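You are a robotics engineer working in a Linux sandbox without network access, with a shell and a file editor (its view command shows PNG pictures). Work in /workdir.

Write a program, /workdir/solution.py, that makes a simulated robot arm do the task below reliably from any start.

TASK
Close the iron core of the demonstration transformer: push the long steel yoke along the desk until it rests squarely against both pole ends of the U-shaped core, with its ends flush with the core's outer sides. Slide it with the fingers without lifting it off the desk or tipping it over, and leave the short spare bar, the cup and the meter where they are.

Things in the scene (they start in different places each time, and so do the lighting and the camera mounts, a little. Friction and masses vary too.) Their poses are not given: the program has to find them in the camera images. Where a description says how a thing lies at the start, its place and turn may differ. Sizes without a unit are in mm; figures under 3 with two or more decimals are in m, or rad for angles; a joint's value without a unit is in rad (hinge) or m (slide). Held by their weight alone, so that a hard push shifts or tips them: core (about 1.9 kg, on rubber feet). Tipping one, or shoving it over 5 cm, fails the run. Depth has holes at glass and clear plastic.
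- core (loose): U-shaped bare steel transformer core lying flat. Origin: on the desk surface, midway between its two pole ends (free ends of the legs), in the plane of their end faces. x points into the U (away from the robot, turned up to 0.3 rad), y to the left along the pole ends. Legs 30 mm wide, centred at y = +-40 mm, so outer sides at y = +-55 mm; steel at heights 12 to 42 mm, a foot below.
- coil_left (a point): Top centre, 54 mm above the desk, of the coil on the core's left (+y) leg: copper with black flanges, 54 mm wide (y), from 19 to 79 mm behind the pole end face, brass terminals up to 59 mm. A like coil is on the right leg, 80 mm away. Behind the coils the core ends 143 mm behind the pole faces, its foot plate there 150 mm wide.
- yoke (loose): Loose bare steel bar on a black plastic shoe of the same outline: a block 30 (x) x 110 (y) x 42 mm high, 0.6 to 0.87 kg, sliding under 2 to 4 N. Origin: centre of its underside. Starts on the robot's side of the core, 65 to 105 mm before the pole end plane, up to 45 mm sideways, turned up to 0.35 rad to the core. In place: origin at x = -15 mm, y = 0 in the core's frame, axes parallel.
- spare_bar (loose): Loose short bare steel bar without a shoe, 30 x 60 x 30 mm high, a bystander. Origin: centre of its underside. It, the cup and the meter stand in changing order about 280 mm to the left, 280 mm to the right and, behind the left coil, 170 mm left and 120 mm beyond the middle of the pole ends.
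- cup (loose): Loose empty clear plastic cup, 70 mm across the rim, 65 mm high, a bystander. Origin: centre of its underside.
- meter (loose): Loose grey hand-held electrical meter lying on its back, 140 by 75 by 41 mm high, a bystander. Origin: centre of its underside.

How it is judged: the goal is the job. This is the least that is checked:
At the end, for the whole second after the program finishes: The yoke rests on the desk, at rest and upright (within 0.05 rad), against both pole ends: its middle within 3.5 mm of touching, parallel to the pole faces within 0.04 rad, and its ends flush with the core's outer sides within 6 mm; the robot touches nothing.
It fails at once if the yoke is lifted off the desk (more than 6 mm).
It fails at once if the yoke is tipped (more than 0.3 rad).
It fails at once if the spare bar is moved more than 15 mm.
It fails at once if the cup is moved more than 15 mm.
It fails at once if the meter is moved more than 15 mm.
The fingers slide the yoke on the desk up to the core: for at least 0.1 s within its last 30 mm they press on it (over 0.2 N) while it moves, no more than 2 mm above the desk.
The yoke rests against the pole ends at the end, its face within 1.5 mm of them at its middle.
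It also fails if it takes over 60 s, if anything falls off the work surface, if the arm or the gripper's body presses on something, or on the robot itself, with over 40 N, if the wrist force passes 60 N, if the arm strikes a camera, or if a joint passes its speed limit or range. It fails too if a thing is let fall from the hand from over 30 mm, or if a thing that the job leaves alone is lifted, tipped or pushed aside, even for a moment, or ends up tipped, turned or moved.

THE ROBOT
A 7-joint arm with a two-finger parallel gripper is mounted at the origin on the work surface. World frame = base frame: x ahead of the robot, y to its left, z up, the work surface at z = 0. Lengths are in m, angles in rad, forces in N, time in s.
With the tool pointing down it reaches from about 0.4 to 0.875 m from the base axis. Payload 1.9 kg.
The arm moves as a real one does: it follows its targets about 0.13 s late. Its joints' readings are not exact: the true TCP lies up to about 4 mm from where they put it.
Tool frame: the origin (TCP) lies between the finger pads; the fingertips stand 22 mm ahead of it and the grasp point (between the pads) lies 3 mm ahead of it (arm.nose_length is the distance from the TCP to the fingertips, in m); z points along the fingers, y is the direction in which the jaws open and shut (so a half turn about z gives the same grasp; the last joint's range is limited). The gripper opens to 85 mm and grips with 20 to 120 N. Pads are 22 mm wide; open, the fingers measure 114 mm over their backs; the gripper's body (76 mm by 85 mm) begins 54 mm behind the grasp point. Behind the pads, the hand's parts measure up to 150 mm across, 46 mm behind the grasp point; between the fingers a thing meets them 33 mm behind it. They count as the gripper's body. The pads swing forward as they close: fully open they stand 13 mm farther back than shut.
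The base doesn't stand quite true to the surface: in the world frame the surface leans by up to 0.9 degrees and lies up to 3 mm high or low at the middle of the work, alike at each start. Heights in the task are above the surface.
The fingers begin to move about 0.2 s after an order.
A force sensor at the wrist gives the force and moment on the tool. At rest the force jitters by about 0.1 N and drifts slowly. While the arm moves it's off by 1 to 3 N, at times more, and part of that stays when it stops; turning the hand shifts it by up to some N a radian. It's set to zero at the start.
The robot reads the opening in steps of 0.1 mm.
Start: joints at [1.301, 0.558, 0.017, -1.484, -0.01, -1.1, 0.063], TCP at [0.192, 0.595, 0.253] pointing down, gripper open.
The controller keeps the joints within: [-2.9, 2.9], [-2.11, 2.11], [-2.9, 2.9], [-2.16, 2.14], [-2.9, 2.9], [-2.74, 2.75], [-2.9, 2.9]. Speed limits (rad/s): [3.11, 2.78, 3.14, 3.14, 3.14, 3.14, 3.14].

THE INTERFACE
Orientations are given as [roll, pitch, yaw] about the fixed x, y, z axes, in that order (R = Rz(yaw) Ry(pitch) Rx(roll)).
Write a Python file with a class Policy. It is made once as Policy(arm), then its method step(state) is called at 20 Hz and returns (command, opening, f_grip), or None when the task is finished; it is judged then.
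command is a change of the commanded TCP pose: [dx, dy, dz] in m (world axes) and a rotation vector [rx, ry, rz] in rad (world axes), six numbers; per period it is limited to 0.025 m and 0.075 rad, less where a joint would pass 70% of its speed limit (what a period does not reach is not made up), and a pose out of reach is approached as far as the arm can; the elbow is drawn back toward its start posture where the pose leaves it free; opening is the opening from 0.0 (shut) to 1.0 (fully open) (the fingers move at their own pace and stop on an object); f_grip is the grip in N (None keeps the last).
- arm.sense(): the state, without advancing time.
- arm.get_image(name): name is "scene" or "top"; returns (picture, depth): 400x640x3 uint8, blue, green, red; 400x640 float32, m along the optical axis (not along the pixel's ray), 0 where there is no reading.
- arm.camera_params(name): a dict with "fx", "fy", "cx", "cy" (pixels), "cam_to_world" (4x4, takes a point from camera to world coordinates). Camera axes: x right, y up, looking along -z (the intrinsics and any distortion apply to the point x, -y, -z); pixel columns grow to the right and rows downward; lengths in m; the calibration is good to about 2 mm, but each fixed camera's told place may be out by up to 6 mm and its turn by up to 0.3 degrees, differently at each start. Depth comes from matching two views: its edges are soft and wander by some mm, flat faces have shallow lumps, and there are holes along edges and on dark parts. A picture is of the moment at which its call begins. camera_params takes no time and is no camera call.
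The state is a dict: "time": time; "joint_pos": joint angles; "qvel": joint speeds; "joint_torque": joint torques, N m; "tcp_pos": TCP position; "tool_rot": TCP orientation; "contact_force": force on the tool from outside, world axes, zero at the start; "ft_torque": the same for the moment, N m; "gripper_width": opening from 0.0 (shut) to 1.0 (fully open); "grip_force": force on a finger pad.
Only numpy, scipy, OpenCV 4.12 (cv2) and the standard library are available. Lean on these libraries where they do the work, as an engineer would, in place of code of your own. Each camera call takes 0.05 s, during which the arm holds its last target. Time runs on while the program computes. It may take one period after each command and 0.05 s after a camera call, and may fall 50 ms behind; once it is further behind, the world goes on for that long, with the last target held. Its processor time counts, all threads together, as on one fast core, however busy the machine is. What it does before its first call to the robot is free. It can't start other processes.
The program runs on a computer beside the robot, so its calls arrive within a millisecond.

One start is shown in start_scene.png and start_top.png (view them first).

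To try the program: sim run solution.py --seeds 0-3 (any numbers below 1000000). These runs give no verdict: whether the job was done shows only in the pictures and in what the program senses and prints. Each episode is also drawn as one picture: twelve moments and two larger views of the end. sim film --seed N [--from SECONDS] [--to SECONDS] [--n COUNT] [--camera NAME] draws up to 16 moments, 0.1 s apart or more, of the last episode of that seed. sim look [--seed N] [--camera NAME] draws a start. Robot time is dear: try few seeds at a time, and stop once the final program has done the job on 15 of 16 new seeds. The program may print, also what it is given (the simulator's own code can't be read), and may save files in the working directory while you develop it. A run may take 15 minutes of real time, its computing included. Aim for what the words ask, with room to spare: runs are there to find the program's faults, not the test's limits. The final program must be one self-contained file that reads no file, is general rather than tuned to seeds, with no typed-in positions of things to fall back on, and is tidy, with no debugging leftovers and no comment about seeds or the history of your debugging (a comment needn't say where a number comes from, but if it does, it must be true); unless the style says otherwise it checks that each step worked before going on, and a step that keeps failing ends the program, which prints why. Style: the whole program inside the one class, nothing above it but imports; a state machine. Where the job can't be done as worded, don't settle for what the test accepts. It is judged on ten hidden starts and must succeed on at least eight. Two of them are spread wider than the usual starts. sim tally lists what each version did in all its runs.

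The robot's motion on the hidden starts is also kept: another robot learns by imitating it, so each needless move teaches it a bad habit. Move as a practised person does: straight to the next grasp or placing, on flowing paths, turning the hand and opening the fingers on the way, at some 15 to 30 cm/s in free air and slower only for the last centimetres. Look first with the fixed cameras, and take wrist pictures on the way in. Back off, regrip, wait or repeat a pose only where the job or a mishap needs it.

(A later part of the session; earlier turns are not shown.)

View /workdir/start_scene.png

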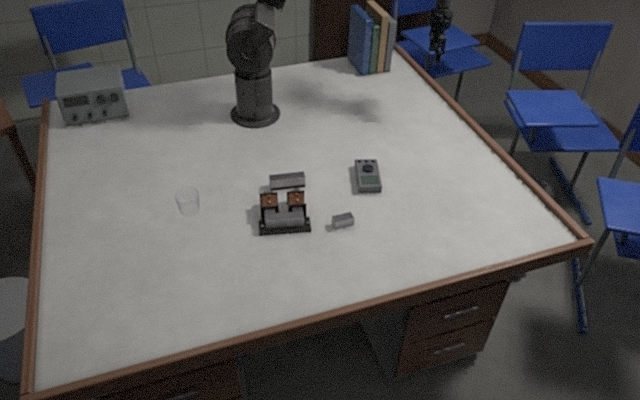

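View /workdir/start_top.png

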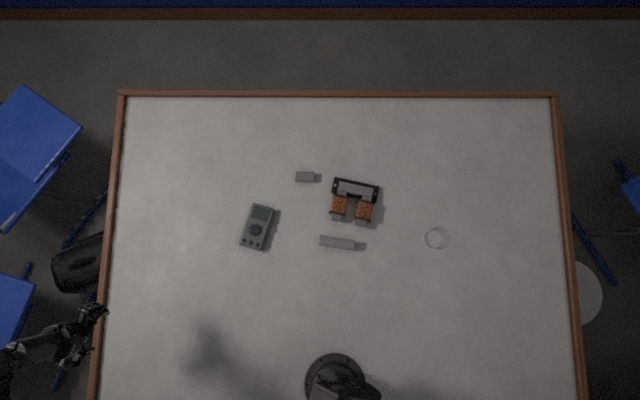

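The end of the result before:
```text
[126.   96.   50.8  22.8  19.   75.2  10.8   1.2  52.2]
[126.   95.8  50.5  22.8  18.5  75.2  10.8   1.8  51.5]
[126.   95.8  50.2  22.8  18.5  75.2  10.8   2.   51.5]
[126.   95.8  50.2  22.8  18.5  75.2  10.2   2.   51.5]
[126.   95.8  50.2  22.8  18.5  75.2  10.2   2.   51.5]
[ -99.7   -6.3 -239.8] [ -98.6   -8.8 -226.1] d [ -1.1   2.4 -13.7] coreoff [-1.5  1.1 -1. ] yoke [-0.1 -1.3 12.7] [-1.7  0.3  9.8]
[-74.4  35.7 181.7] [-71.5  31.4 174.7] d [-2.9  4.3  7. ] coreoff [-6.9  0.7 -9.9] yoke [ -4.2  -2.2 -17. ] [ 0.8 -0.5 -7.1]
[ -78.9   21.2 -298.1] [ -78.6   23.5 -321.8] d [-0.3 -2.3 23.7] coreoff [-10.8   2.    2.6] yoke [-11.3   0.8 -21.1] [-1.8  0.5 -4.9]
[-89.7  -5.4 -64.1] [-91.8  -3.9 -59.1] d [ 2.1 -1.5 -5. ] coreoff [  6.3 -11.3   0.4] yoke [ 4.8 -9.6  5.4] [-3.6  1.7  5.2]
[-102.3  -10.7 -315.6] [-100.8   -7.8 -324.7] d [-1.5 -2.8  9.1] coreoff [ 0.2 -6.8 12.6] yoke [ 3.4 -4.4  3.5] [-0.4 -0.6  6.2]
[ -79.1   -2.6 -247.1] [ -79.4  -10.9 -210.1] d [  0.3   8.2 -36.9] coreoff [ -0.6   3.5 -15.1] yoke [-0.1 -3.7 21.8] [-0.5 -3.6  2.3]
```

```bash
cd /workdir; cat >> v5.py <<'E'
out=[]
for v,w,c,c2,y0 in (S[5],S[1]):
    y=fit2(v,y0+[.001,0,0],yoke_edges(v,y0)); y2,_=fit(w,y+c2-c,yoke_edges(w,y0),.004); y2=fit2(w,y2,yoke_edges(w,y0))
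    print(c*1000,c2*1000)
    for vv,cc,yy,top in((v,c,y,1),(w,c2,y2,0)):
      u,k=px(vv,cc,np.array([.02,0,.03])).astype(int); I=cv2.resize(np.clip(vv['im'][k-46:k+46,u-42:u+42]*1.3,0,255).astype('u1'),None,fx=10,fy=10,interpolation=cv2.INTER_NEAREST)
      for q,E in((cc,core_edges(g,top)),(yy,yoke_edges(vv,yy))):
        for a,b in ((px(vv,q,np.array(E)/1000)-[u-42,k-46]+.5)*10-.5).round().astype(int): cv2.line(I,tuple(map(int,a)),tuple(map(int,b)),(0,255,0),1)
      out.append(I)
cv2.imwrite('a.png',np.vstack([np.hstack(out[:2]),np.hstack(out[2:])]))
E
python3 v5.py | tail -2
```

View /workdir/a.png

```text
[ 630.9   -2.  -242.2] [ 631.1    1.5 -257.3]
[ 660.8  -16.4 -298.8] [ 654.4  -13.7 -308.8]
```

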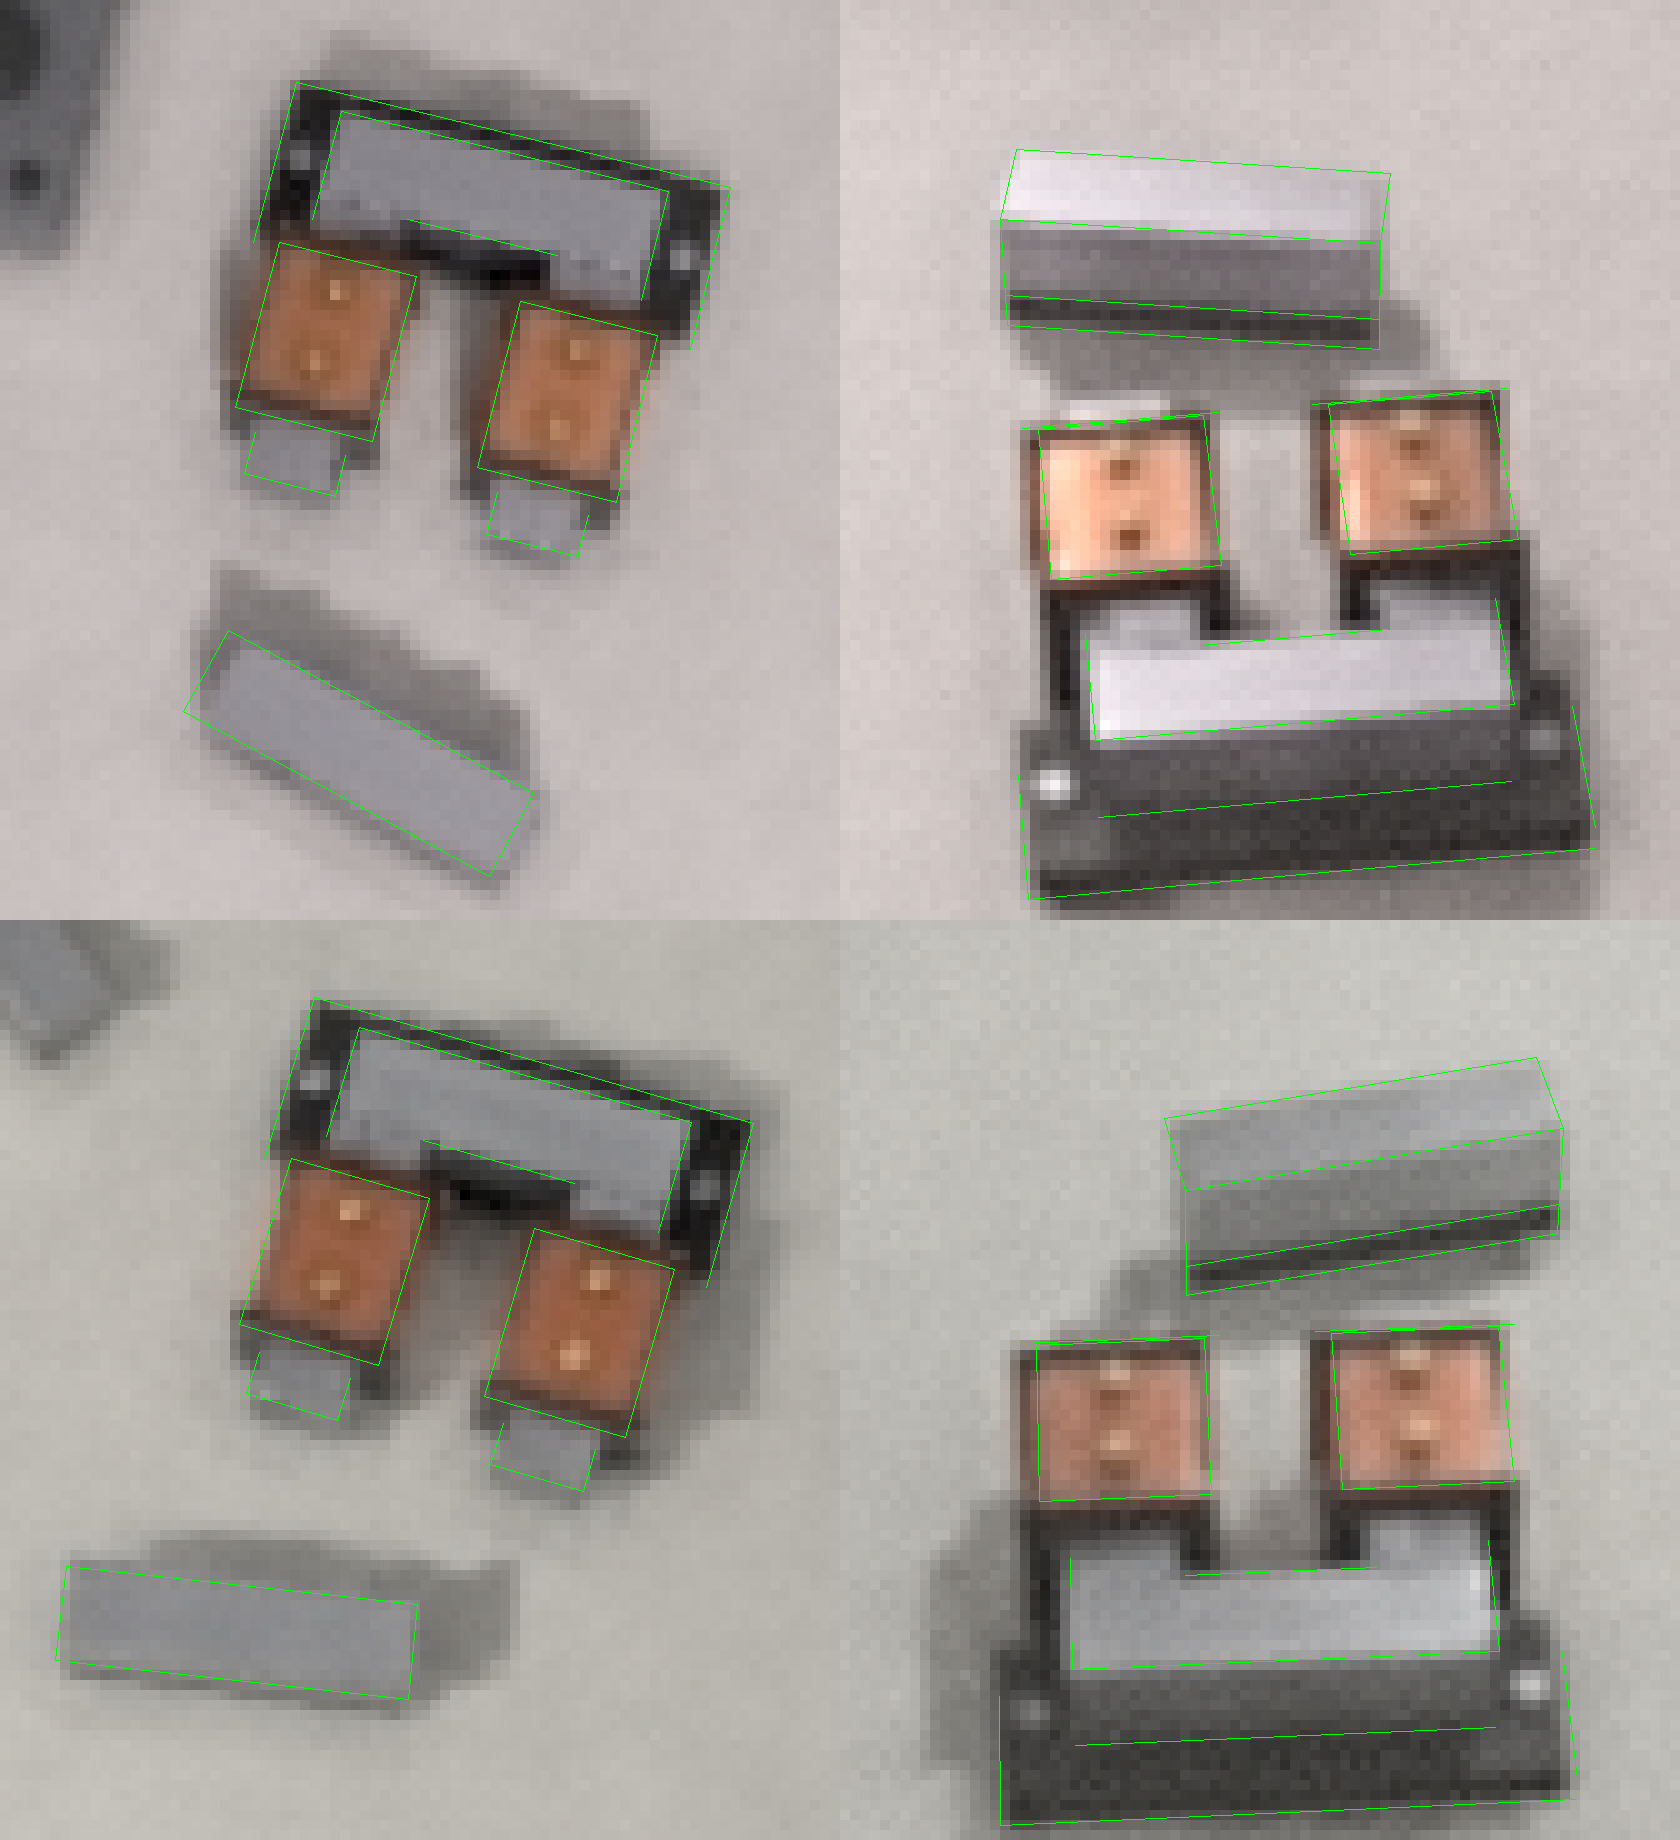

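```bash
cd /workdir; cat > solution.py <<'E'
import cv2
import numpy as np
from scipy import interpolate, ndimage, optimize, special
from scipy.spatial.transform import Rotation


class Policy:
    """Slides the yoke along the desk until it closes the transformer core.

    look -> reach -> pinch -> line_up -> push -> clear -> check

    The fingers steer the yoke over the desk in a light pinch until it is in line
    with the core. Then they loosen and the rear finger pushes it home, so that it
    is free to square itself against both pole ends.

    A planar pose is [x, y, angle]. A hand pose is [x, y, angle, height]: the TCP,
    the direction of the jaws, and the TCP's height above the desk.
    """

    DT = 0.05
    FULL_OPENING = 0.085
    YOKE_WIDTH = 0.030
    YOKE_HEIGHT = 0.042

    WORK_HEIGHT = 0.044      # TCP above the desk while the fingers are on the yoke
    CLEAR_HEIGHT = 0.125
    REACH_OPENING = 0.058
    PUSH_OPENING = 0.034
    PUSH_LENGTH = 0.022      # gap to the pole ends at which the yoke must be in line
    GRIP_FORCE = 20.0
    SEAT_FORCE = 4.0         # rise over the sliding force that tells the yoke is home

    def __init__(self, arm):
        cv2.setNumThreads(1)
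        self.arm = arm
        self.phase = self.look
        self.ticks = 0
        self.sent = None
        self.opening = self.FULL_OPENING

    def step(self, state):
        self.state = state
        self.force = np.asarray(state["contact_force"])
        self.width = state["gripper_width"] * self.FULL_OPENING
        if self.sent is None:
            self.sent = np.array(state["tcp_pos"]), Rotation.from_euler("xyz", state["tool_rot"])
        self.ticks += 1
        self.phase()
        if self.phase is None:
            return None
        return self.command(), self.opening / self.FULL_OPENING, self.GRIP_FORCE

    def enter(self, phase):
        self.phase, self.ticks = phase, 0

    # ------------------------------------------------------------------ states

    def look(self):
        self.survey()
        self.hand = self.measured_hand()
        goal = np.r_[self.yoke, self.WORK_HEIGHT]
        middle = (self.hand + goal) / 2
        middle[:2] *= max(1.0, 0.6 / np.linalg.norm(middle[:2]))
        middle[3] = self.hand[3]
        self.plan([self.hand, middle, goal + [0, 0, 0, 0.16], goal + [0, 0, 0, 0.08], goal], 0.29)
        self.enter(self.reach)

    def reach(self):
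        if len(self.path) < 35:
            self.opening = self.REACH_OPENING
        if self.follow() and np.abs(self.measured_hand() - self.hand)[3] < 0.003:
            self.enter(self.pinch)

    def pinch(self):
        self.opening = max(self.opening - 0.003, 0.02)
        if self.ticks > 20:
            goal = self.hand.copy()
            goal[:3] = self.to_world(self.core, [-self.YOKE_WIDTH / 2 - self.PUSH_LENGTH, 0, 0])
            self.ahead = np.r_[np.cos(self.core[2]), np.sin(self.core[2]), 0, 0]
            run = (goal - self.hand) @ self.ahead
            self.plan([self.hand, goal - 0.5 * run * self.ahead, goal], 0.10, end_speed=0.04)
            self.enter(self.line_up)

    def line_up(self):
        if self.follow():
            self.opening = self.PUSH_OPENING
            self.gone = 0
            self.enter(self.push)

    def push(self):
        left = self.PUSH_LENGTH + 0.002 - self.gone
        stride = np.clip(3 * left, 0.008, 0.04) * self.DT
        self.gone += stride
        self.hand += stride * self.ahead
        if -self.force[:2] @ self.ahead[:2] > 9 or left < -0.01:
            back = self.hand - 0.003 * self.ahead
            self.plan([self.hand, back, back, back + [0, 0, 0, 0.02], back + [0, 0, 0, 0.09]], 0.2)
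            self.enter(self.clear)

    def clear(self):
        if self.follow():
            self.enter(self.check)

    def check(self):
        if self.ticks > 4:
            self.enter(None)

    # ------------------------------------------------------------------ motion

    def plan(self, controls, top_speed, end_speed=0.0):
        """Samples a Bezier curve through hand poses, one pose per period."""
        curve = interpolate.BPoly(np.array(controls)[:, None], [0, 1])(np.linspace(0, 1, 400))
        lengths = np.linalg.norm(np.diff(curve, axis=0) * [1, 1, 0.08, 1], axis=1) + 1e-9
        arc = np.r_[0, np.cumsum(lengths)]
        speed = np.sqrt(np.minimum(2 * 0.6 * arc, end_speed**2 + 2 * 0.3 * (arc[-1] - arc)))
        speed = np.minimum(speed, top_speed)
        times = np.r_[0, np.cumsum(2 * lengths / (speed[1:] + speed[:-1]))]
        samples = np.linspace(0, times[-1], int(np.ceil(times[-1] / self.DT)) + 1)[1:]
        self.path = list(interpolate.interp1d(times, curve, axis=0)(samples))

    def follow(self):
        """Advances along the planned path; True once all of it has been ordered."""
        if self.path:
            self.hand = self.path.pop(0)
        return not self.path

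    def command(self):
        """The change of TCP pose that takes the hand, square to the desk, to self.hand."""
        x, y, angle, height = self.hand
        position = np.array([x, y, self.desk @ [x, y, 1] + height])
        lean = Rotation.from_rotvec([self.desk[1], -self.desk[0], 0])
        rotation = lean * Rotation.from_euler("xyz", [np.pi, 0, angle + np.pi / 2])
        move = position - self.sent[0]
        turn = (rotation * self.sent[1].inv()).as_rotvec()
        self.sent = position, rotation
        return np.r_[move, turn]

    def measured_hand(self):
        x, y, z = self.state["tcp_pos"]
        return np.array([x, y, self.state["tool_rot"][2] - np.pi / 2, z - self.desk @ [x, y, 1]])

    # ------------------------------------------------------------------ planar frames

    @staticmethod
    def turn(angle):
        return np.array([[np.cos(angle), -np.sin(angle)], [np.sin(angle), np.cos(angle)]])

    def to_world(self, frame, pose):
        return np.r_[frame[:2] + self.turn(frame[2]) @ pose[:2], frame[2] + pose[2]]

    def to_local(self, frame, pose):
        return np.r_[(pose[:2] - frame[:2]) @ self.turn(frame[2]), pose[2] - frame[2]]

    # ------------------------------------------------------------------ vision

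    def survey(self):
        """Finds the desk, the core and the yoke with both cameras."""
        top, scene = self.capture("top"), self.capture("scene")
        core, yoke = self.find_parts(top)
        core_d = self.fit_heights(top, core, self.core_blocks())
        yoke_d = self.fit_heights(top, yoke, [(-15, 15, -55, 55, 42)])
        core_t = self.fit_edges(top, core_d, self.core_edges("top"), 0.002)
        yoke_t = self.fit_edges(top, yoke_d, self.yoke_edges("top"), 0.002)
        core_s = self.fit_edges(scene, core_t, self.core_edges("scene"), 0.022)
        yoke_s = self.fit_edges(scene, yoke_d + core_s - core_t, self.yoke_edges("scene"), 0.004)
        self.all = np.array([[core_d, yoke_d], [core_t, yoke_t], [core_s, yoke_s]])
        self.desk = (top["desk"] + scene["desk"]) / 2
        self.core = 0.6 * core_t + 0.4 * core_s
        self.yoke = self.core + np.median(self.all[:, 1] - self.all[:, 0], axis=0)

    def capture(self, name):
        """A camera's picture, with each pixel's place on the desk and height above it."""
        picture, depth = self.arm.get_image(name)
        view = dict(self.arm.camera_params(name), picture=picture.astype(np.float32))
        rows, columns = np.indices(depth.shape)
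        rays = np.dstack([(columns - view["cx"]) / view["fx"],
                          (view["cy"] - rows) / view["fy"], -np.ones(depth.shape)])
        pose = view["cam_to_world"]
        points = (rays * depth[..., None]) @ pose[:3, :3].T + pose[:3, 3]
        x, y, z = points.transpose(2, 0, 1)
        in_reach = (depth > 0) & (x > 0.25) & (x < 0.95) & (np.abs(y) < 0.4)
        low = points[in_reach & (np.abs(z) < 0.03)][::3]
        basis = np.c_[low[:, :2], np.ones(len(low))]
        flat = np.ones(len(low), bool)
        for tolerance in (0.012, 0.009, 0.009):
            desk = np.linalg.lstsq(basis[flat], low[flat, 2], rcond=None)[0]
            flat = np.abs(basis @ desk - low[:, 2]) < tolerance
        height = np.where(in_reach, z - desk[0] * x - desk[1] * y - desk[2], np.nan)
        view.update(desk=desk, xy=points[..., :2], height=height)
        return view

    def find_parts(self, view):
        """Rough poses: the core from its copper, the yoke as the block in front of it."""
        xy, height, picture = view["xy"], view["height"], view["picture"]
        raised = (height > 0.03) & (height < 0.07)
        copper = raised & (picture[..., 2] > 1.4 * picture[..., 0])
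        coils = self.largest_blob(copper, 8)
        core = self.to_world(self.blob_pose(xy[coils]), [-0.052, 0, 0])
        local = (xy - core[:2]) @ self.turn(core[2])
        in_front = (local[..., 0] < -0.004) & (local[..., 0] > -0.2) & (np.abs(local[..., 1]) < 0.15)
        return core, self.blob_pose(xy[self.largest_blob(raised & in_front, 1)])

    @staticmethod
    def largest_blob(mask, bridge):
        """The largest group of pixels, across gaps of up to twice `bridge` pixels."""
        labels, _ = ndimage.label(cv2.dilate(mask.astype(np.uint8), None, iterations=bridge))
        return mask & (labels == np.bincount(labels[mask], minlength=1).argmax())

    @staticmethod
    def blob_pose(points):
        """Centre of the points and direction of their short axis, away from the robot."""
        short = np.linalg.eigh(np.cov(points.T))[1][:, 0]
        return np.r_[points.mean(axis=0), np.arctan(short[1] / short[0])]

    def fit_heights(self, view, pose, blocks):
        """Refines a pose so that soft-edged blocks (x0, x1, y0, y1, top; mm) match the heights."""
        x0, x1, y0, y1, top = np.array(blocks).T[..., None] / 1000
        x, y = ((view["xy"] - pose[:2]) @ self.turn(pose[2])).transpose(2, 0, 1)
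        near = (x > x0.min() - 0.01) & (x < x1.max() + 0.01) & (np.abs(y) < y1.max() + 0.012)
        near &= np.isfinite(view["height"])
        points, heights = view["xy"][near], view["height"][near]

        def misfit(trial):
            x, y = ((points - trial[:2]) @ self.turn(trial[2])).T
            inside = np.minimum(np.minimum(x - x0, x1 - x), np.minimum(y - y0, y1 - y))
            return (top * special.expit((inside + 0.001) / 0.0015)).max(axis=0) - heights

        return optimize.least_squares(misfit, pose, x_scale=[1, 1, 15], max_nfev=15).x

    def fit_edges(self, view, pose, edges, search):
        """Refines a pose so that model edges (pairs of points; mm) lie on colour steps."""
        edges = np.array(edges) / 1000
        share = np.linspace(0.1, 0.9, 14)[:, None]
        points = edges[:, :1] * (1 - share) + edges[:, 1:] * share
        along = np.diff(self.project(view, pose, edges), axis=1)
        lengths = np.linalg.norm(along[:, 0], axis=1)
        across = 0.7 * along[..., ::-1] * [1, -1] / lengths[:, None, None]

        def cost(trial):
            pixels = self.project(view, trial, points)
            one, other = (cv2.remap(view["picture"], (pixels + side).astype(np.float32), None,
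                                    cv2.INTER_CUBIC) for side in (across, -across))
            steps = np.linalg.norm((one - other).mean(axis=1), axis=1)
            return -np.average(steps**0.6, weights=lengths)

        shifts = np.arange(-search, search + 1e-6, 0.002)
        start = min((pose + [dx, dy, 0] for dx in shifts for dy in shifts), key=cost)
        simplex = start + np.vstack([np.zeros(3), np.diag([0.0015, 0.0015, 0.02])])
        options = dict(initial_simplex=simplex, xatol=1e-4, fatol=1e-2)
        return optimize.minimize(cost, start, method="Nelder-Mead", options=options).x

    def project(self, view, pose, points):
        """Pixels of points given in the frame of a part that stands on the desk."""
        xy = points[..., :2] @ self.turn(pose[2]).T + pose[:2]
        z = points[..., 2] + xy @ view["desk"][:2] + view["desk"][2]
        camera = view["cam_to_world"]
        seen = (np.dstack([xy, z]) - camera[:3, 3]) @ camera[:3, :3]
        return [view["cx"], view["cy"]] + seen[..., :2] / seen[..., 2:] * [-view["fx"], view["fy"]]

    # ------------------------------------------------------------------ part models (mm)

    @staticmethod
    def outline(x0, x1, y0, y1, z):
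        corners = [(x0, y0, z), (x1, y0, z), (x1, y1, z), (x0, y1, z)]
        return list(zip(corners, corners[1:] + corners[:1]))

    @staticmethod
    def core_blocks():
        blocks = [(96, 126, -55, 55, 42), (79, 143, -75, 75, 10)]
        for y in (-40, 40):
            blocks += [(0, 126, y - 15, y + 15, 42), (19, 79, y - 23, y + 23, 51)]
        return blocks

    def core_edges(self, camera):
        """The edges of the back bar, coils, foot plate and pole ends that a camera sees."""
        edges = [((126, -55, 42), (126, 55, 42)), ((96, -25, 42), (96, 25, 42))]
        foot = 10 if camera == "top" else 1
        edges.append(((143, -75, foot), (143, 75, foot)))
        for side in (-1, 1):
            y = 40 * side
            edges += self.outline(19, 75, y - 23, y + 23, 51)
            edges += [((88, 55 * side, 42), (126, 55 * side, 42)),
                      ((95, 75 * side, 10), (143, 75 * side, 10))]
            if camera == "top":
                edges += self.outline(0, 14, y - 15, y + 15, 42)
        return edges

    def yoke_edges(self, camera):
        """The yoke's top; the scene camera also sees the face with the shoe."""
        edges = self.outline(-15, 15, -55, 55, 42)
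        if camera == "scene":
            edges += [((15, -55, z), (15, 55, z)) for z in (0, 12)]
            edges += [((15, y, 0), (15, y, 42)) for y in (-55, 55)]
        return edges
E
cat > off.py <<'E'
import pickle,glob,numpy as np,time,sys
from solution import Policy
np.set_printoptions(precision=1,suppress=True,linewidth=200)
class A:
    def __init__(s,d,k=0): s.d=d;s.k=k
    def get_image(s,n): return s.d[n][s.k]
    def camera_params(s,n): return s.d[n+'_p']
if __name__=='__main__':
  for f in sorted(glob.glob('data/p*.pkl')):
    d=pickle.load(open(f,'rb'))
    p=Policy(A(d)); t=time.time(); p.survey(); D=(p.all[:,1]-p.all[:,0])[:,:2]@p.turn(p.core[2])*1000
    print('x',D[:,0],'y',D[:,1],'cang',p.all[:,0,2]*1000,'yang',p.all[:,1,2]*1000,'c d-t',p.to_local(p.all[1,0],p.all[0,0])[:2]*1000,'y d-t',p.to_local(p.all[1,1],p.all[0,1])[:2]*1000,round(time.time()-t,2))
E
OMP_NUM_THREADS=1 python3 off.py
```

```text
x [-101.7  -99.5  -98.7] y [-6.7 -6.4 -9. ] cang [44.7 43.2 41.6] yang [-180.8 -191.5 -181. ] c d-t [1.7 0.3] y d-t [-0.5 -0.2] 0.12
x [-72.2 -74.6 -71.3] y [36.5 35.1 31.8] cang [-287.1 -299.1 -308.8] yang [-127.7 -119.6 -135.4] c d-t [ 1.9 -1.2] y d-t [ 4.3 -0.6] 0.11
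x [-79.8 -78.8 -78.5] y [20.1 21.1 24. ] cang [-250.  -243.9 -233.1] yang [-525.  -527.8 -555.1] c d-t [0.7 0.9] y d-t [-0.3 -0.2] 0.11
x [-93.  -89.5 -92.3] y [-6.2 -6.1 -4.8] cang [275.1 274.8 265.7] yang [213.3 214.3 221.2] c d-t [1.5 0.6] y d-t [-2.   0.3] 0.11
x [-102.4 -102.5 -101.1] y [-10.4 -10.1  -6.5] cang [-141.2 -135.8 -104.5] yang [-435.  -444.9 -441.9] c d-t [0.6 1.5] y d-t [0.3 1.4] 0.11
x [-80.  -80.4 -79.7] y [-10.   -8.8 -10.8] cang [-250.4 -242.5 -252.5] yang [-475.9 -489.8 -472.3] c d-t [0.9 2.3] y d-t [1.  1.4] 0.12
```

```bash
cd /workdir; cat > mkdev.sh <<'E'
sed 's/^class Policy:/class Base:/' solution.py > dev.py
cat >> dev.py <<'F'

import pickle, time
class Spy:
    def __init__(s, arm): s.arm=arm; s.shots=[]; s.nose_length=arm.nose_length
    def get_image(s,n):
        r=s.arm.get_image(n); s.shots.append((n,r,s.arm.camera_params(n))); return r
    def camera_params(s,n): return s.arm.camera_params(n)
    def sense(s): return s.arm.sense()
class Policy(Base):
    def __init__(s,arm):
        super().__init__(Spy(arm)); s.log=[]; s.over=0
    def step(s,st):
        if not s.over:
            ph=s.phase.__name__; r=super().step(st)
            s.log.append(dict(st,ph=ph,hand=s.hand.copy(),meas=s.measured_hand(),op=s.opening))
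            if r is not None: return r
        s.over+=1
        if ASIDE and s.over<34:
            return np.array([0,.015,.003,0,0,0])*min(s.over/5,1,max(0,(28-s.over)/5)), s.opening/.085, None
        if ASIDE: s.arm.get_image('top'); s.arm.get_image('scene')
        name='data/r%d.pkl'%time.time_ns(); print(name)
        pickle.dump(dict(log=s.log,shots=s.arm.shots,core=s.core,yoke=s.yoke),open(name,'wb'))
ASIDE=True
F
E
cat > show.py <<'E'
import pickle,sys,numpy as np
np.set_printoptions(precision=1,suppress=True,linewidth=200,floatmode='fixed')
d=pickle.load(open(sys.argv[1],'rb')); c=d['core']; a=c[2]; R=np.array([[np.cos(a),-np.sin(a),0],[np.sin(a),np.cos(a),0],[0,0,1]])
def loc(h): return np.r_[(h[:2]-c[:2])@R[:2,:2],h[2]-a,h[3]]*1000
for i,l in enumerate(d['log']):
    if l['ph']=='reach' and i%5 and l['hand'][3]>.06: continue
    print('%.2f %-7s'%(l['time'],l['ph']),loc(l['hand']),loc(l['meas']),'w %.1f %.1f'%(l['op']*1000,l['gripper_width']*85),'g %.1f'%l['grip_force'],'F',l['contact_force']@R,'M',l['ft_torque']@R*100)
print(l['joint_pos'])
E
sh mkdev.sh; sim run dev.py --seeds 1; python3 show.py $(ls data/r*|tail -1); ls pics
```

```text
seed 1: ran (11.35 s, 0.1 s of it while the program computed)
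  peaks (forces smoothed over 0.04 s; joint_speed as a share of its limit): {'wrist_N': 17.37, 'joint_speed': 0.26}
  printed:
    data/r1799218570797958700.pkl
seed 1 drawn, picture: /workdir/pics/film_7_1.png
1 run
0.00 look    [-198.4  659.1 -585.1  243.5] [-198.4  659.1 -585.1  243.5] w 85.0 85.0 g 0.0 F [0.0 0.0 0.0] M [ 0.2 -1.1  0.3]
0.45 reach   [-187.5  643.9 -570.1  243.5] [-195.9  659.0 -578.4  244.5] w 85.0 85.0 g 0.0 F [-0.4  0.6  0.1] M [ 1.1  2.9 -0.6]
0.70 reach   [-158.5  596.2 -525.0  242.8] [-180.4  634.2 -551.8  244.1] w 85.0 85.0 g 0.0 F [ 0.0  0.4 -0.8] M [ 0.7  1.0 -0.4]
0.95 reach   [-128.5  530.5 -466.4  240.4] [-149.7  579.9 -499.1  243.0] w 85.0 85.0 g 0.0 F [ 0.6  0.4 -0.1] M [ 0.1 -1.8  0.5]
1.20 reach   [-106.2  462.0 -408.3  236.4] [-121.4  513.2 -441.7  240.6] w 85.0 85.0 g 0.0 F [ 0.6  0.4 -0.4] M [-0.6 -0.9 -0.2]
1.45 reach   [ -90.4  391.7 -351.2  230.6] [-100.7  444.1 -383.6  236.2] w 85.0 85.0 g 0.0 F [ 1.8  0.8 -0.5] M [-0.4 -0.1 -1.2]
1.70 reach   [ -80.4  320.6 -295.5  222.6] [ -86.3  373.5 -326.7  229.8] w 85.0 85.0 g 0.0 F [ 0.1  0.3 -0.4] M [-1.1 -0.2  0.0]
1.95 reach   [ -75.4  249.3 -241.4  211.9] [ -77.4  302.2 -271.3  221.1] w 58.0 85.0 g 0.0 F [ 2.0  0.9 -0.5] M [-0.8 -0.5 -1.1]
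2.20 reach   [ -74.7  178.5 -189.2  197.6] [ -73.1  230.9 -217.6  210.0] w 58.0 79.5 g 0.0 F [ 2.0  1.1 -1.1] M [-1.1  0.7 -0.4]
2.45 reach   [ -77.9  109.1 -139.4  177.4] [ -72.5  160.4 -165.9  197.2] w 58.0 58.0 g 0.0 F [0.9 0.1 0.3] M [-0.4 -0.9 -0.8]
2.70 reach   [-84.3  44.9 -94.5 146.8] [ -76.4   90.8 -119.3  174.4] w 58.0 58.0 g 0.0 F [1.2 0.2 0.9] M [-0.1 -0.5 -0.7]
2.95 reach   [-90.3   5.5 -67.7 105.6] [-84.1  28.0 -88.0 140.6] w 58.0 58.0 g 0.0 F [0.2 0.4 0.4] M [-2.9  0.9 -1.2]
3.20 reach   [-92.2  -4.5 -61.0  67.9] [-89.2  -1.8 -69.2  98.5] w 58.0 58.0 g 0.0 F [ 2.0  0.4 -0.8] M [-3.0  1.4 -2.4]
3.30 reach   [-92.3  -5.1 -60.6  57.5] [-90.1  -5.7 -66.2  83.1] w 58.0 58.0 g 0.0 F [ 1.2  1.0 -0.4] M [-0.3  0.7 -2.0]
3.35 reach   [-92.3  -5.1 -60.6  53.4] [-90.4  -6.7 -65.1  76.4] w 58.0 58.0 g 0.0 F [ 0.6  0.5 -0.4] M [-2.9 -0.9 -2.0]
3.40 reach   [-92.3  -5.2 -60.6  50.0] [-90.6  -7.0 -64.2  70.1] w 58.0 58.0 g 0.0 F [1.4 0.4 0.1] M [-1.0  0.5 -1.7]
3.45 reach   [-92.3  -5.2 -60.5  47.4] [-90.9  -6.7 -63.1  64.3] w 58.0 58.0 g 0.0 F [1.4 1.1 0.2] M [-1.7  0.4 -2.2]
3.50 reach   [-92.3  -5.2 -60.5  45.5] [-91.2  -6.3 -62.1  59.0] w 58.0 58.0 g 0.0 F [ 1.3  1.2 -0.7] M [-0.2 -1.4 -1.9]
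3.55 reach   [-92.3  -5.2 -60.5  44.5] [-91.4  -5.8 -61.4  54.6] w 58.0 58.0 g 0.0 F [ 1.5  1.4 -0.8] M [ 1.2 -0.8 -2.8]
3.60 reach   [-92.3  -5.2 -60.5  44.0] [-91.7  -5.5 -60.9  51.1] w 58.0 58.0 g 0.0 F [ 1.5  1.0 -0.9] M [ 0.1  0.4 -0.8]
3.65 reach   [-92.3  -5.2 -60.5  44.0] [-91.9  -5.3 -60.6  48.5] w 58.0 58.0 g 0.0 F [ 1.4  1.0 -0.9] M [-1.0  0.2 -1.9]
3.70 reach   [-92.3  -5.2 -60.5  44.0] [-92.0  -5.2 -60.6  46.9] w 58.0 58.0 g 0.0 F [ 1.3  0.9 -0.7] M [-0.5  0.1 -2.1]
3.75 pinch   [-92.3  -5.2 -60.5  44.0] [-92.0  -5.1 -60.6  46.0] w 55.0 58.0 g 0.0 F [ 1.8  1.1 -0.4] M [-1.8  0.5 -1.9]
3.80 pinch   [-92.3  -5.2 -60.5  44.0] [-91.9  -5.0 -60.5  45.6] w 52.0 58.0 g 0.0 F [ 1.6  1.2 -0.3] M [-1.4 -0.2 -1.7]
3.85 pinch   [-92.3  -5.2 -60.5  44.0] [-91.9  -5.0 -60.5  45.5] w 49.0 58.0 g 0.0 F [ 1.5  1.3 -0.3] M [-0.4 -0.1 -1.3]
3.90 pinch   [-92.3  -5.2 -60.5  44.0] [-91.8  -4.9 -60.5  45.5] w 46.0 58.0 g 0.0 F [ 1.3  1.3 -0.2] M [ 0.1 -0.9 -1.6]
3.95 pinch   [-92.3  -5.2 -60.5  44.0] [-91.8  -4.8 -60.5  45.4] w 43.0 58.0 g 0.0 F [ 1.4  1.2 -0.3] M [ 0.6 -0.3 -1.5]
4.00 pinch   [-92.3  -5.2 -60.5  44.0] [-91.8  -4.7 -60.5  45.4] w 40.0 55.1 g 0.0 F [ 1.4  1.3 -0.2] M [-0.3 -0.1 -1.8]
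4.05 pinch   [-92.3  -5.2 -60.5  44.0] [-91.8  -4.6 -60.5  45.3] w 37.0 52.2 g 0.0 F [ 1.4  1.4 -0.2] M [-0.1 -0.0 -0.8]
4.10 pinch   [-92.3  -5.2 -60.5  44.0] [-92.0  -4.4 -60.5  45.1] w 34.0 49.1 g 0.0 F [ 1.3  1.3 -0.4] M [ 0.9 -0.5 -1.0]
4.15 pinch   [-92.3  -5.2 -60.5  44.0] [-92.1  -4.3 -60.5  44.8] w 31.0 46.1 g 0.0 F [ 1.5  1.2 -0.2] M [-0.1 -0.6 -1.8]
4.20 pinch   [-92.3  -5.2 -60.5  44.0] [-92.2  -4.2 -60.5  44.6] w 28.0 43.2 g 0.0 F [ 1.4  1.1 -0.2] M [-0.2 -0.2 -1.9]
4.25 pinch   [-92.3  -5.2 -60.5  44.0] [-92.3  -4.1 -60.5  44.4] w 25.0 40.2 g 0.0 F [ 1.4  1.1 -0.3] M [-1.0  0.1 -0.5]
4.30 pinch   [-92.3  -5.2 -60.5  44.0] [-92.4  -4.1 -60.6  44.3] w 22.0 37.1 g 0.0 F [ 1.5  1.5 -0.2] M [ 2.1 -0.8 -2.8]
4.35 pinch   [-92.3  -5.2 -60.5  44.0] [-92.7  -4.6 -61.6  44.3] w 20.0 34.2 g 0.0 F [ 1.4  1.3 -0.0] M [ 0.4  0.4 -0.5]
4.40 pinch   [-92.3  -5.2 -60.5  44.0] [-93.0  -5.2 -62.4  44.4] w 20.0 31.2 g 0.2 F [ 1.3  1.3 -0.1] M [ 2.6 -4.4 -1.7]
4.45 pinch   [-92.3  -5.2 -60.5  44.0] [-93.0  -5.3 -62.4  44.6] w 20.0 29.5 g 22.1 F [ 3.8  2.7 15.2] M [ 36.7 -27.9  -1.2]
4.50 pinch   [-92.3  -5.2 -60.5  44.0] [-93.1  -5.3 -62.0  44.6] w 20.0 29.5 g 20.3 F [ 4.3 -0.2  1.9] M [-17.6 -51.3  -2.2]
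4.55 pinch   [-92.3  -5.2 -60.5  44.0] [-93.2  -5.2 -61.8  44.6] w 20.0 29.5 g 20.1 F [ 2.6 -0.1 -0.5] M [-20.4 -22.2  -1.8]
4.60 pinch   [-92.3  -5.2 -60.5  44.0] [-93.3  -5.1 -61.8  44.6] w 20.0 29.5 g 20.0 F [ 1.9  0.1 -3.3] M [-14.6  -7.4  -0.8]
4.65 pinch   [-92.3  -5.2 -60.5  44.0] [-93.3  -5.0 -61.7  44.6] w 20.0 29.5 g 20.5 F [ 2.1 -0.4 -0.1] M [-20.1 -11.9  -1.6]
4.70 pinch   [-92.3  -5.2 -60.5  44.0] [-93.3  -5.0 -61.5  44.6] w 20.0 29.5 g 21.1 F [ 4.2 -0.3  5.0] M [-17.3 -54.2  -4.5]
4.75 pinch   [-92.3  -5.2 -60.5  44.0] [-93.4  -5.0 -61.2  44.6] w 20.0 29.5 g 21.1 F [ 4.2 -0.6  4.5] M [-24.5 -51.1  -3.9]
4.80 line_up [-91.7  -5.1 -59.2  44.0] [-93.5  -4.9 -61.1  44.6] w 20.0 29.5 g 21.0 F [ 3.9 -0.8  4.1] M [-28.6 -46.9  -1.9]
4.85 line_up [-89.8  -4.7 -55.1  44.0] [-93.5  -4.9 -61.0  44.6] w 20.0 29.5 g 21.1 F [ 4.3 -1.1  5.5] M [-31.3 -51.5  -3.3]
4.90 line_up [-86.6  -4.2 -48.6  44.0] [-93.6  -4.9 -60.6  44.6] w 20.0 29.5 g 21.5 F [ 4.6 -1.8  8.8] M [-41.7 -61.8  -7.2]
4.95 line_up [-82.2  -3.5 -40.4  44.0] [-93.5  -4.9 -59.9  44.6] w 20.0 29.5 g 22.0 F [-2.3 -2.2 11.9] M [-42.7  63.4  -7.7]
5.00 line_up [-77.6  -2.8 -32.6  44.0] [-92.9  -4.7 -58.2  44.6] w 20.0 29.5 g 22.1 F [-4.6 -2.6 13.2] M [-52.1  90.4  -2.5]
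5.05 line_up [-73.0  -2.2 -25.6  44.0] [-91.1  -4.3 -55.7  44.6] w 20.0 29.5 g 21.9 F [-4.9 -0.5 11.4] M [-23.2  94.0  -2.4]
5.10 line_up [-68.4  -1.7 -19.5  44.0] [-88.0  -3.9 -52.6  44.6] w 20.0 29.5 g 21.7 F [-3.7  0.4  9.8] M [-12.5  84.6  -2.0]
5.15 line_up [-63.7  -1.2 -14.1  44.0] [-84.1  -3.6 -49.3  44.6] w 20.0 29.5 g 21.8 F [-3.7  0.0 11.3] M [-12.1  87.4  -2.0]
5.20 line_up [-59.1  -0.8  -9.6  44.0] [-80.1  -3.3 -45.9  44.6] w 20.0 29.5 g 21.9 F [-4.1  1.3 11.8] M [ 2.3 91.9 -3.1]
5.25 line_up [-54.4  -0.5  -6.0  44.0] [-75.8  -3.5 -40.2  44.6] w 20.0 29.5 g 21.4 F [-2.8  1.5  6.8] M [ 2.8 69.5 -1.8]
5.30 line_up [-49.8  -0.3  -3.2  44.0] [-71.4  -3.6 -35.0  44.6] w 20.0 29.5 g 21.2 F [-2.8  0.4  6.7] M [-0.9 65.5 -2.0]
5.35 line_up [-45.6  -0.1  -1.5  44.0] [-66.9  -3.5 -29.4  44.6] w 20.0 29.5 g 21.7 F [-3.8 -0.3 10.5] M [-4.3 82.7 -2.4]
5.40 line_up [-42.1  -0.0  -0.5  44.0] [-62.3  -3.2 -24.0  44.6] w 20.0 29.5 g 21.8 F [-3.8  0.0 10.5] M [-5.6 83.2 -1.9]
5.45 line_up [-39.2  -0.0  -0.1  44.0] [-57.7  -2.9 -20.0  44.6] w 20.0 29.5 g 21.8 F [-3.3  0.3 10.9] M [-2.6 82.3 -1.4]
5.50 line_up [-37.0   0.0   0.0  44.0] [-53.4  -2.6 -17.5  44.6] w 34.0 29.5 g 22.1 F [-4.0  0.3 13.2] M [-2.6 93.5 -1.5]
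5.55 push    [-35.0   0.0   0.0  44.0] [-49.7  -2.5 -15.9  44.5] w 34.0 29.5 g 22.3 F [-3.9  0.5 15.2] M [  1.2 101.8  -2.0]
5.60 push    [-33.0  -0.0   0.0  44.0] [-46.6  -2.5 -14.9  44.5] w 34.0 29.5 g 22.4 F [-4.7  1.2 15.4] M [  3.6 106.0  -0.7]
5.65 push    [-31.0  -0.0   0.0  44.0] [-43.9  -2.5 -14.4  44.5] w 34.0 29.5 g 22.3 F [-4.5  0.8 14.5] M [  3.9 104.9  -0.5]
5.70 push    [-29.0  -0.0   0.0  44.0] [-41.6  -2.5 -14.2  44.5] w 34.0 29.5 g 22.1 F [-4.5  0.8 13.2] M [ 2.7 96.6 -0.4]
5.75 push    [-27.0  -0.0   0.0  44.0] [-38.7  -2.3 -14.0  44.4] w 34.0 33.6 g 2.8 F [-0.0  0.2  1.7] M [-22.4  78.6   2.7]
5.80 push    [-25.0  -0.0   0.0  44.0] [-36.8  -2.1 -12.7  44.2] w 34.0 34.0 g 1.1 F [-1.4  0.4  1.6] M [-11.0  47.4  -1.9]
5.85 push    [-23.2  -0.0   0.0  44.0] [-34.2  -1.8 -10.3  44.2] w 34.0 34.0 g 1.4 F [-1.5  0.5  1.6] M [-10.7  54.3  -1.5]
5.90 push    [-21.7  -0.0   0.0  44.0] [-31.0  -1.3  -8.1  44.3] w 34.0 34.0 g 0.8 F [-0.5  1.1 -0.9] M [-7.1 30.0 -0.8]
5.95 push    [-20.4  -0.0   0.0  44.0] [-28.0  -0.8  -6.1  44.3] w 34.0 34.0 g 0.7 F [-0.2  1.2 -1.8] M [-5.2 21.3 -2.0]
6.00 push    [-19.3  -0.0   0.0  44.0] [-25.5  -0.4  -4.5  44.4] w 34.0 34.0 g 0.7 F [-0.5  0.7 -1.4] M [-3.8 22.5 -2.0]
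6.05 push    [-18.3  -0.0   0.0  44.0] [-23.5  -0.1  -3.4  44.4] w 34.0 34.0 g 0.7 F [ 0.2  0.7 -1.3] M [-2.0 23.5 -1.6]
6.10 push    [-17.5  -0.0   0.0  44.0] [-21.8   0.0  -2.6  44.5] w 34.0 34.0 g 0.7 F [ 0.1  1.2 -1.6] M [-2.2 24.7 -2.5]
6.15 push    [-16.8  -0.0   0.0  44.0] [-20.4   0.1  -2.1  44.6] w 34.0 34.0 g 0.7 F [ 0.0  1.2 -1.8] M [-1.6 24.3 -1.5]
6.20 push    [-16.3  -0.0   0.0  44.0] [-19.2   0.1  -1.7  44.6] w 34.0 34.0 g 0.8 F [-0.2  1.4 -1.7] M [-1.0 27.0 -1.6]
6.25 push    [-15.8  -0.0   0.0  44.0] [-18.2   0.1  -1.3  44.7] w 34.0 34.0 g 0.7 F [-0.1  1.5 -1.5] M [ 0.9 25.1 -1.3]
6.30 push    [-15.4  -0.0   0.0  44.0] [-17.4   0.2  -1.1  44.8] w 34.0 34.0 g 0.7 F [-0.2  1.3 -1.9] M [-1.0 25.0 -1.2]
6.35 push    [-15.0  -0.0   0.0  44.0] [-16.6   0.2  -0.8  44.8] w 34.0 34.0 g 0.8 F [-0.4  1.2 -2.0] M [-1.8 25.4 -2.5]
6.40 push    [-14.6  -0.0   0.0  44.0] [-16.0   0.2  -0.7  44.9] w 34.0 34.0 g 0.8 F [-0.3  1.4 -1.6] M [-0.4 26.3 -0.3]
6.45 push    [-14.2  -0.0   0.0  44.0] [-15.5   0.2  -0.6  44.9] w 34.0 34.0 g 0.8 F [-0.2  1.2 -1.9] M [-0.8 27.6 -1.7]
6.50 push    [-13.8  -0.0   0.0  44.0] [-15.1   0.2  -0.5  44.9] w 34.0 34.0 g 0.8 F [-0.1  1.1 -1.8] M [-1.3 26.8 -1.8]
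6.55 push    [-13.4  -0.0   0.0  44.0] [-14.6   0.2  -0.4  44.9] w 34.0 34.0 g 0.8 F [-0.0  1.4 -1.7] M [-0.0 25.5 -2.3]
6.60 push    [-13.0  -0.0   0.0  44.0] [-14.2   0.2  -0.3  45.0] w 34.0 34.0 g 0.8 F [ 0.0  1.3 -1.9] M [-0.7 26.9 -3.0]
6.65 push    [-12.6  -0.0   0.0  44.0] [-13.8   0.2  -0.3  45.0] w 34.0 34.0 g 0.8 F [-0.0  1.2 -1.7] M [-0.4 26.5 -2.0]
6.70 push    [-12.2  -0.0   0.0  44.0] [-13.4   0.2  -0.2  45.0] w 34.0 34.0 g 0.9 F [-0.7  0.6 -1.8] M [-10.1  33.1  -0.2]
6.75 push    [-11.8  -0.0   0.0  44.0] [-13.1   0.1  -0.0  44.9] w 34.0 34.0 g 1.8 F [-1.8  0.8 -0.9] M [-9.2 63.3  2.5]
6.80 push    [-11.4  -0.0   0.0  44.0] [-13.1   0.1  -0.1  44.9] w 34.0 34.0 g 2.3 F [-3.2  0.6  0.8] M [-12.1  88.3   3.7]
6.85 push    [-11.0  -0.0   0.0  44.0] [-13.1   0.1  -0.1  44.9] w 34.0 34.0 g 3.2 F [-4.8  0.6  2.5] M [-13.2 123.4   6.1]
6.90 push    [-10.6  -0.0   0.0  44.0] [-13.0   0.1  -0.2  44.9] w 34.0 34.0 g 3.8 F [-6.1  0.4  3.6] M [-13.6 147.8   6.4]
6.95 push    [-10.2  -0.0   0.0  44.0] [-13.0   0.1  -0.2  44.9] w 34.0 34.0 g 4.5 F [-7.4  0.5  4.8] M [-13.2 171.8   8.0]
7.00 push    [-9.8 -0.0  0.0 44.0] [-13.0   0.1  -0.2  44.8] w 34.0 34.0 g 5.1 F [-8.6  0.4  6.1] M [-12.7 197.7  10.2]
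7.05 push    [-9.4 -0.0  0.0 44.0] [-13.0   0.1  -0.3  44.8] w 34.0 34.0 g 5.8 F [-9.8  0.2  7.2] M [-13.2 221.3   9.6]
7.10 clear   [-10.0  -0.0   0.0  44.0] [-12.9   0.1  -0.4  44.8] w 34.0 34.1 g 6.4 F [-11.2   0.3   8.5] M [-12.2 245.8  10.0]
7.15 clear   [-11.4   0.0   0.0  45.3] [-12.9   0.1  -0.4  44.8] w 34.0 34.1 g 7.0 F [-12.4   0.4  10.1] M [-11.9 269.4  11.6]
7.20 clear   [-11.9  -0.0   0.0  48.7] [-12.9   0.1  -0.4  44.8] w 34.0 34.1 g 6.8 F [-12.2   0.3  10.9] M [-12.2 265.2  10.2]
7.25 clear   [-12.1  -0.0   0.0  53.5] [-12.9   0.1  -0.4  44.8] w 34.0 34.1 g 6.9 F [-12.2   0.3  10.6] M [-12.5 265.3  11.6]
7.30 clear   [-12.3  -0.0   0.0  59.7] [-13.0   0.1  -0.3  44.8] w 34.0 34.1 g 4.3 F [-7.2 -1.8  4.1] M [-51.1 163.5  11.8]
7.35 clear   [-12.3  -0.0   0.0  67.2] [-13.1   0.4  -0.3  45.5] w 34.0 34.0 g 2.2 F [-3.8  1.0 -5.2] M [-5.9 77.2  1.0]
7.40 clear   [-12.3  -0.0   0.0  76.0] [-13.2   0.8   0.3  48.2] w 34.0 34.0 g 0.0 F [ 1.8  0.7 -1.0] M [-0.6 -4.1 -1.6]
7.45 clear   [-12.4  -0.0   0.0  84.6] [-13.9   1.7   1.1  53.1] w 34.0 34.0 g 0.0 F [ 0.8  1.4 -0.7] M [-0.8  4.5 -1.3]
7.50 clear   [-12.4  -0.0   0.0  92.5] [-13.5   2.6   1.4  60.5] w 34.0 34.0 g 0.0 F [ 1.2  0.9 -0.1] M [-0.7  0.6 -1.4]
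7.55 clear   [-12.4  -0.0   0.0  99.7] [-12.4   3.1   3.0  69.7] w 34.0 34.0 g 0.0 F [ 1.0  0.7 -0.2] M [-0.6 -0.5 -3.3]
7.60 clear   [-12.4  -0.0   0.0 106.2] [-11.2   3.6   4.7  79.2] w 34.0 34.0 g 0.0 F [ 1.5  1.2 -0.1] M [-1.5 -1.3 -1.7]
7.65 clear   [-12.4   0.0   0.0 112.0] [-10.3   4.1   5.8  88.1] w 34.0 34.0 g 0.0 F [1.2 0.6 0.5] M [ 0.0 -1.5 -1.6]
7.70 clear   [-12.4  -0.0   0.0 117.2] [-9.9  4.5  6.5 96.1] w 34.0 34.0 g 0.0 F [1.5 1.3 0.5] M [ 2.7 -1.4 -1.3]
7.75 clear   [-12.4  -0.0   0.0 121.7] [-10.0   4.0   5.9 103.3] w 34.0 34.0 g 0.0 F [1.2 0.7 1.0] M [-0.1 -1.1 -3.1]
7.80 clear   [-12.4   0.0   0.0 125.4] [-10.5   3.1   4.6 109.6] w 34.0 34.0 g 0.0 F [1.0 1.1 1.0] M [-0.9 -0.6 -0.8]
7.85 clear   [-12.4  -0.0   0.0 128.5] [-10.9   2.2   3.2 115.2] w 34.0 34.0 g 0.0 F [1.1 1.7 0.1] M [-1.5 -1.3 -0.8]
7.90 clear   [-12.4  -0.0   0.0 130.9] [-11.2   1.6   2.3 120.0] w 34.0 34.0 g 0.0 F [1.3 1.1 0.3] M [-1.5 -0.1 -2.7]
7.95 clear   [-12.4  -0.0   0.0 132.6] [-11.4   1.2   1.6 124.1] w 34.0 34.0 g 0.0 F [2.0 1.0 0.6] M [-0.1 -0.1 -2.5]
8.00 clear   [-12.4  -0.0   0.0 133.5] [-11.6   1.0   1.3 127.5] w 34.0 34.0 g 0.0 F [1.4 1.3 0.6] M [-1.1  0.5 -2.3]
8.05 clear   [-12.4  -0.0   0.0 134.0] [-11.7   0.8   1.0 130.2] w 34.0 34.0 g 0.0 F [1.3 1.6 0.0] M [ 0.4 -0.6 -2.0]
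8.10 check   [-12.4  -0.0   0.0 134.0] [-11.7   0.7   0.8 132.2] w 34.0 34.0 g 0.0 F [1.3 1.3 0.5] M [ 0.7 -0.9 -2.4]
8.15 check   [-12.4  -0.0   0.0 134.0] [-11.8   0.6   0.6 133.5] w 34.0 34.0 g 0.0 F [1.6 1.1 0.4] M [-1.4  0.6 -2.3]
8.20 check   [-12.4  -0.0   0.0 134.0] [-11.9   0.5   0.4 134.2] w 34.0 34.0 g 0.0 F [1.7 1.4 0.1] M [ 0.3  0.5 -1.6]
8.25 check   [-12.4  -0.0   0.0 134.0] [-12.0   0.5   0.4 134.5] w 34.0 34.0 g 0.0 F [1.5 1.3 0.0] M [-0.0 -1.2 -1.9]
8.30 check   [-12.4  -0.0   0.0 134.0] [-12.1   0.5   0.3 134.5] w 34.0 34.0 g 0.0 F [1.4 1.3 0.1] M [-0.3 -0.7 -1.8]
[ 0.1  0.6 -0.0 -1.8  0.1 -0.8 -1.8]
film_7_1.png
```

View /workdir/pics/film_7_1.png

```bash
cd /workdir; sim film --seed 1 --from 6.8 --to 7.2 --n 2; sim film --seed 1 --camera foo
```

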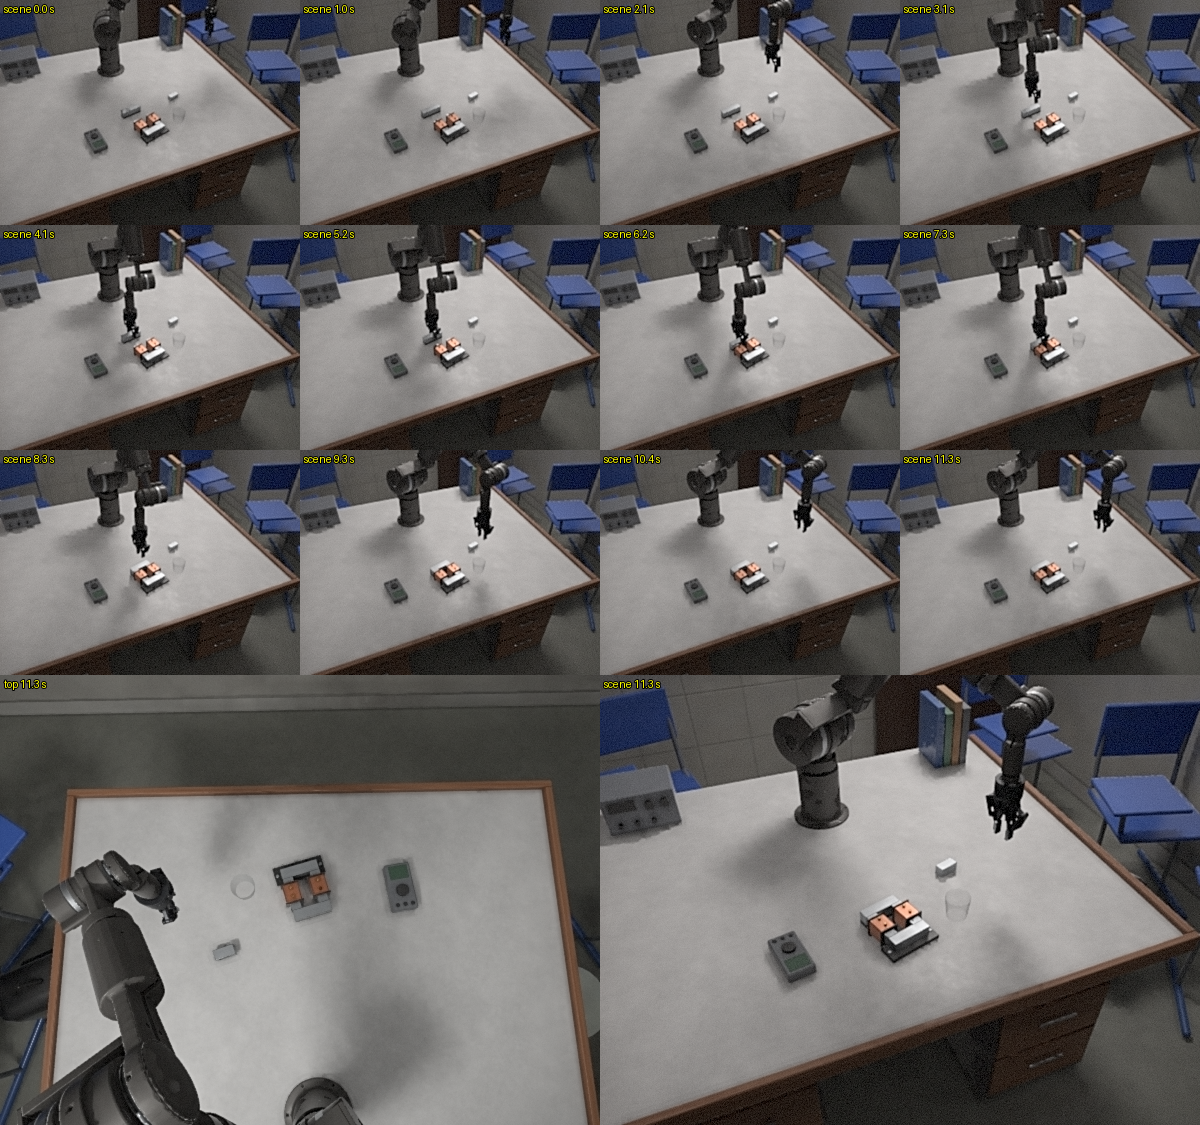

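```text
picture: /workdir/pics/part_0_1.png
refused: cameras: scene, top
```

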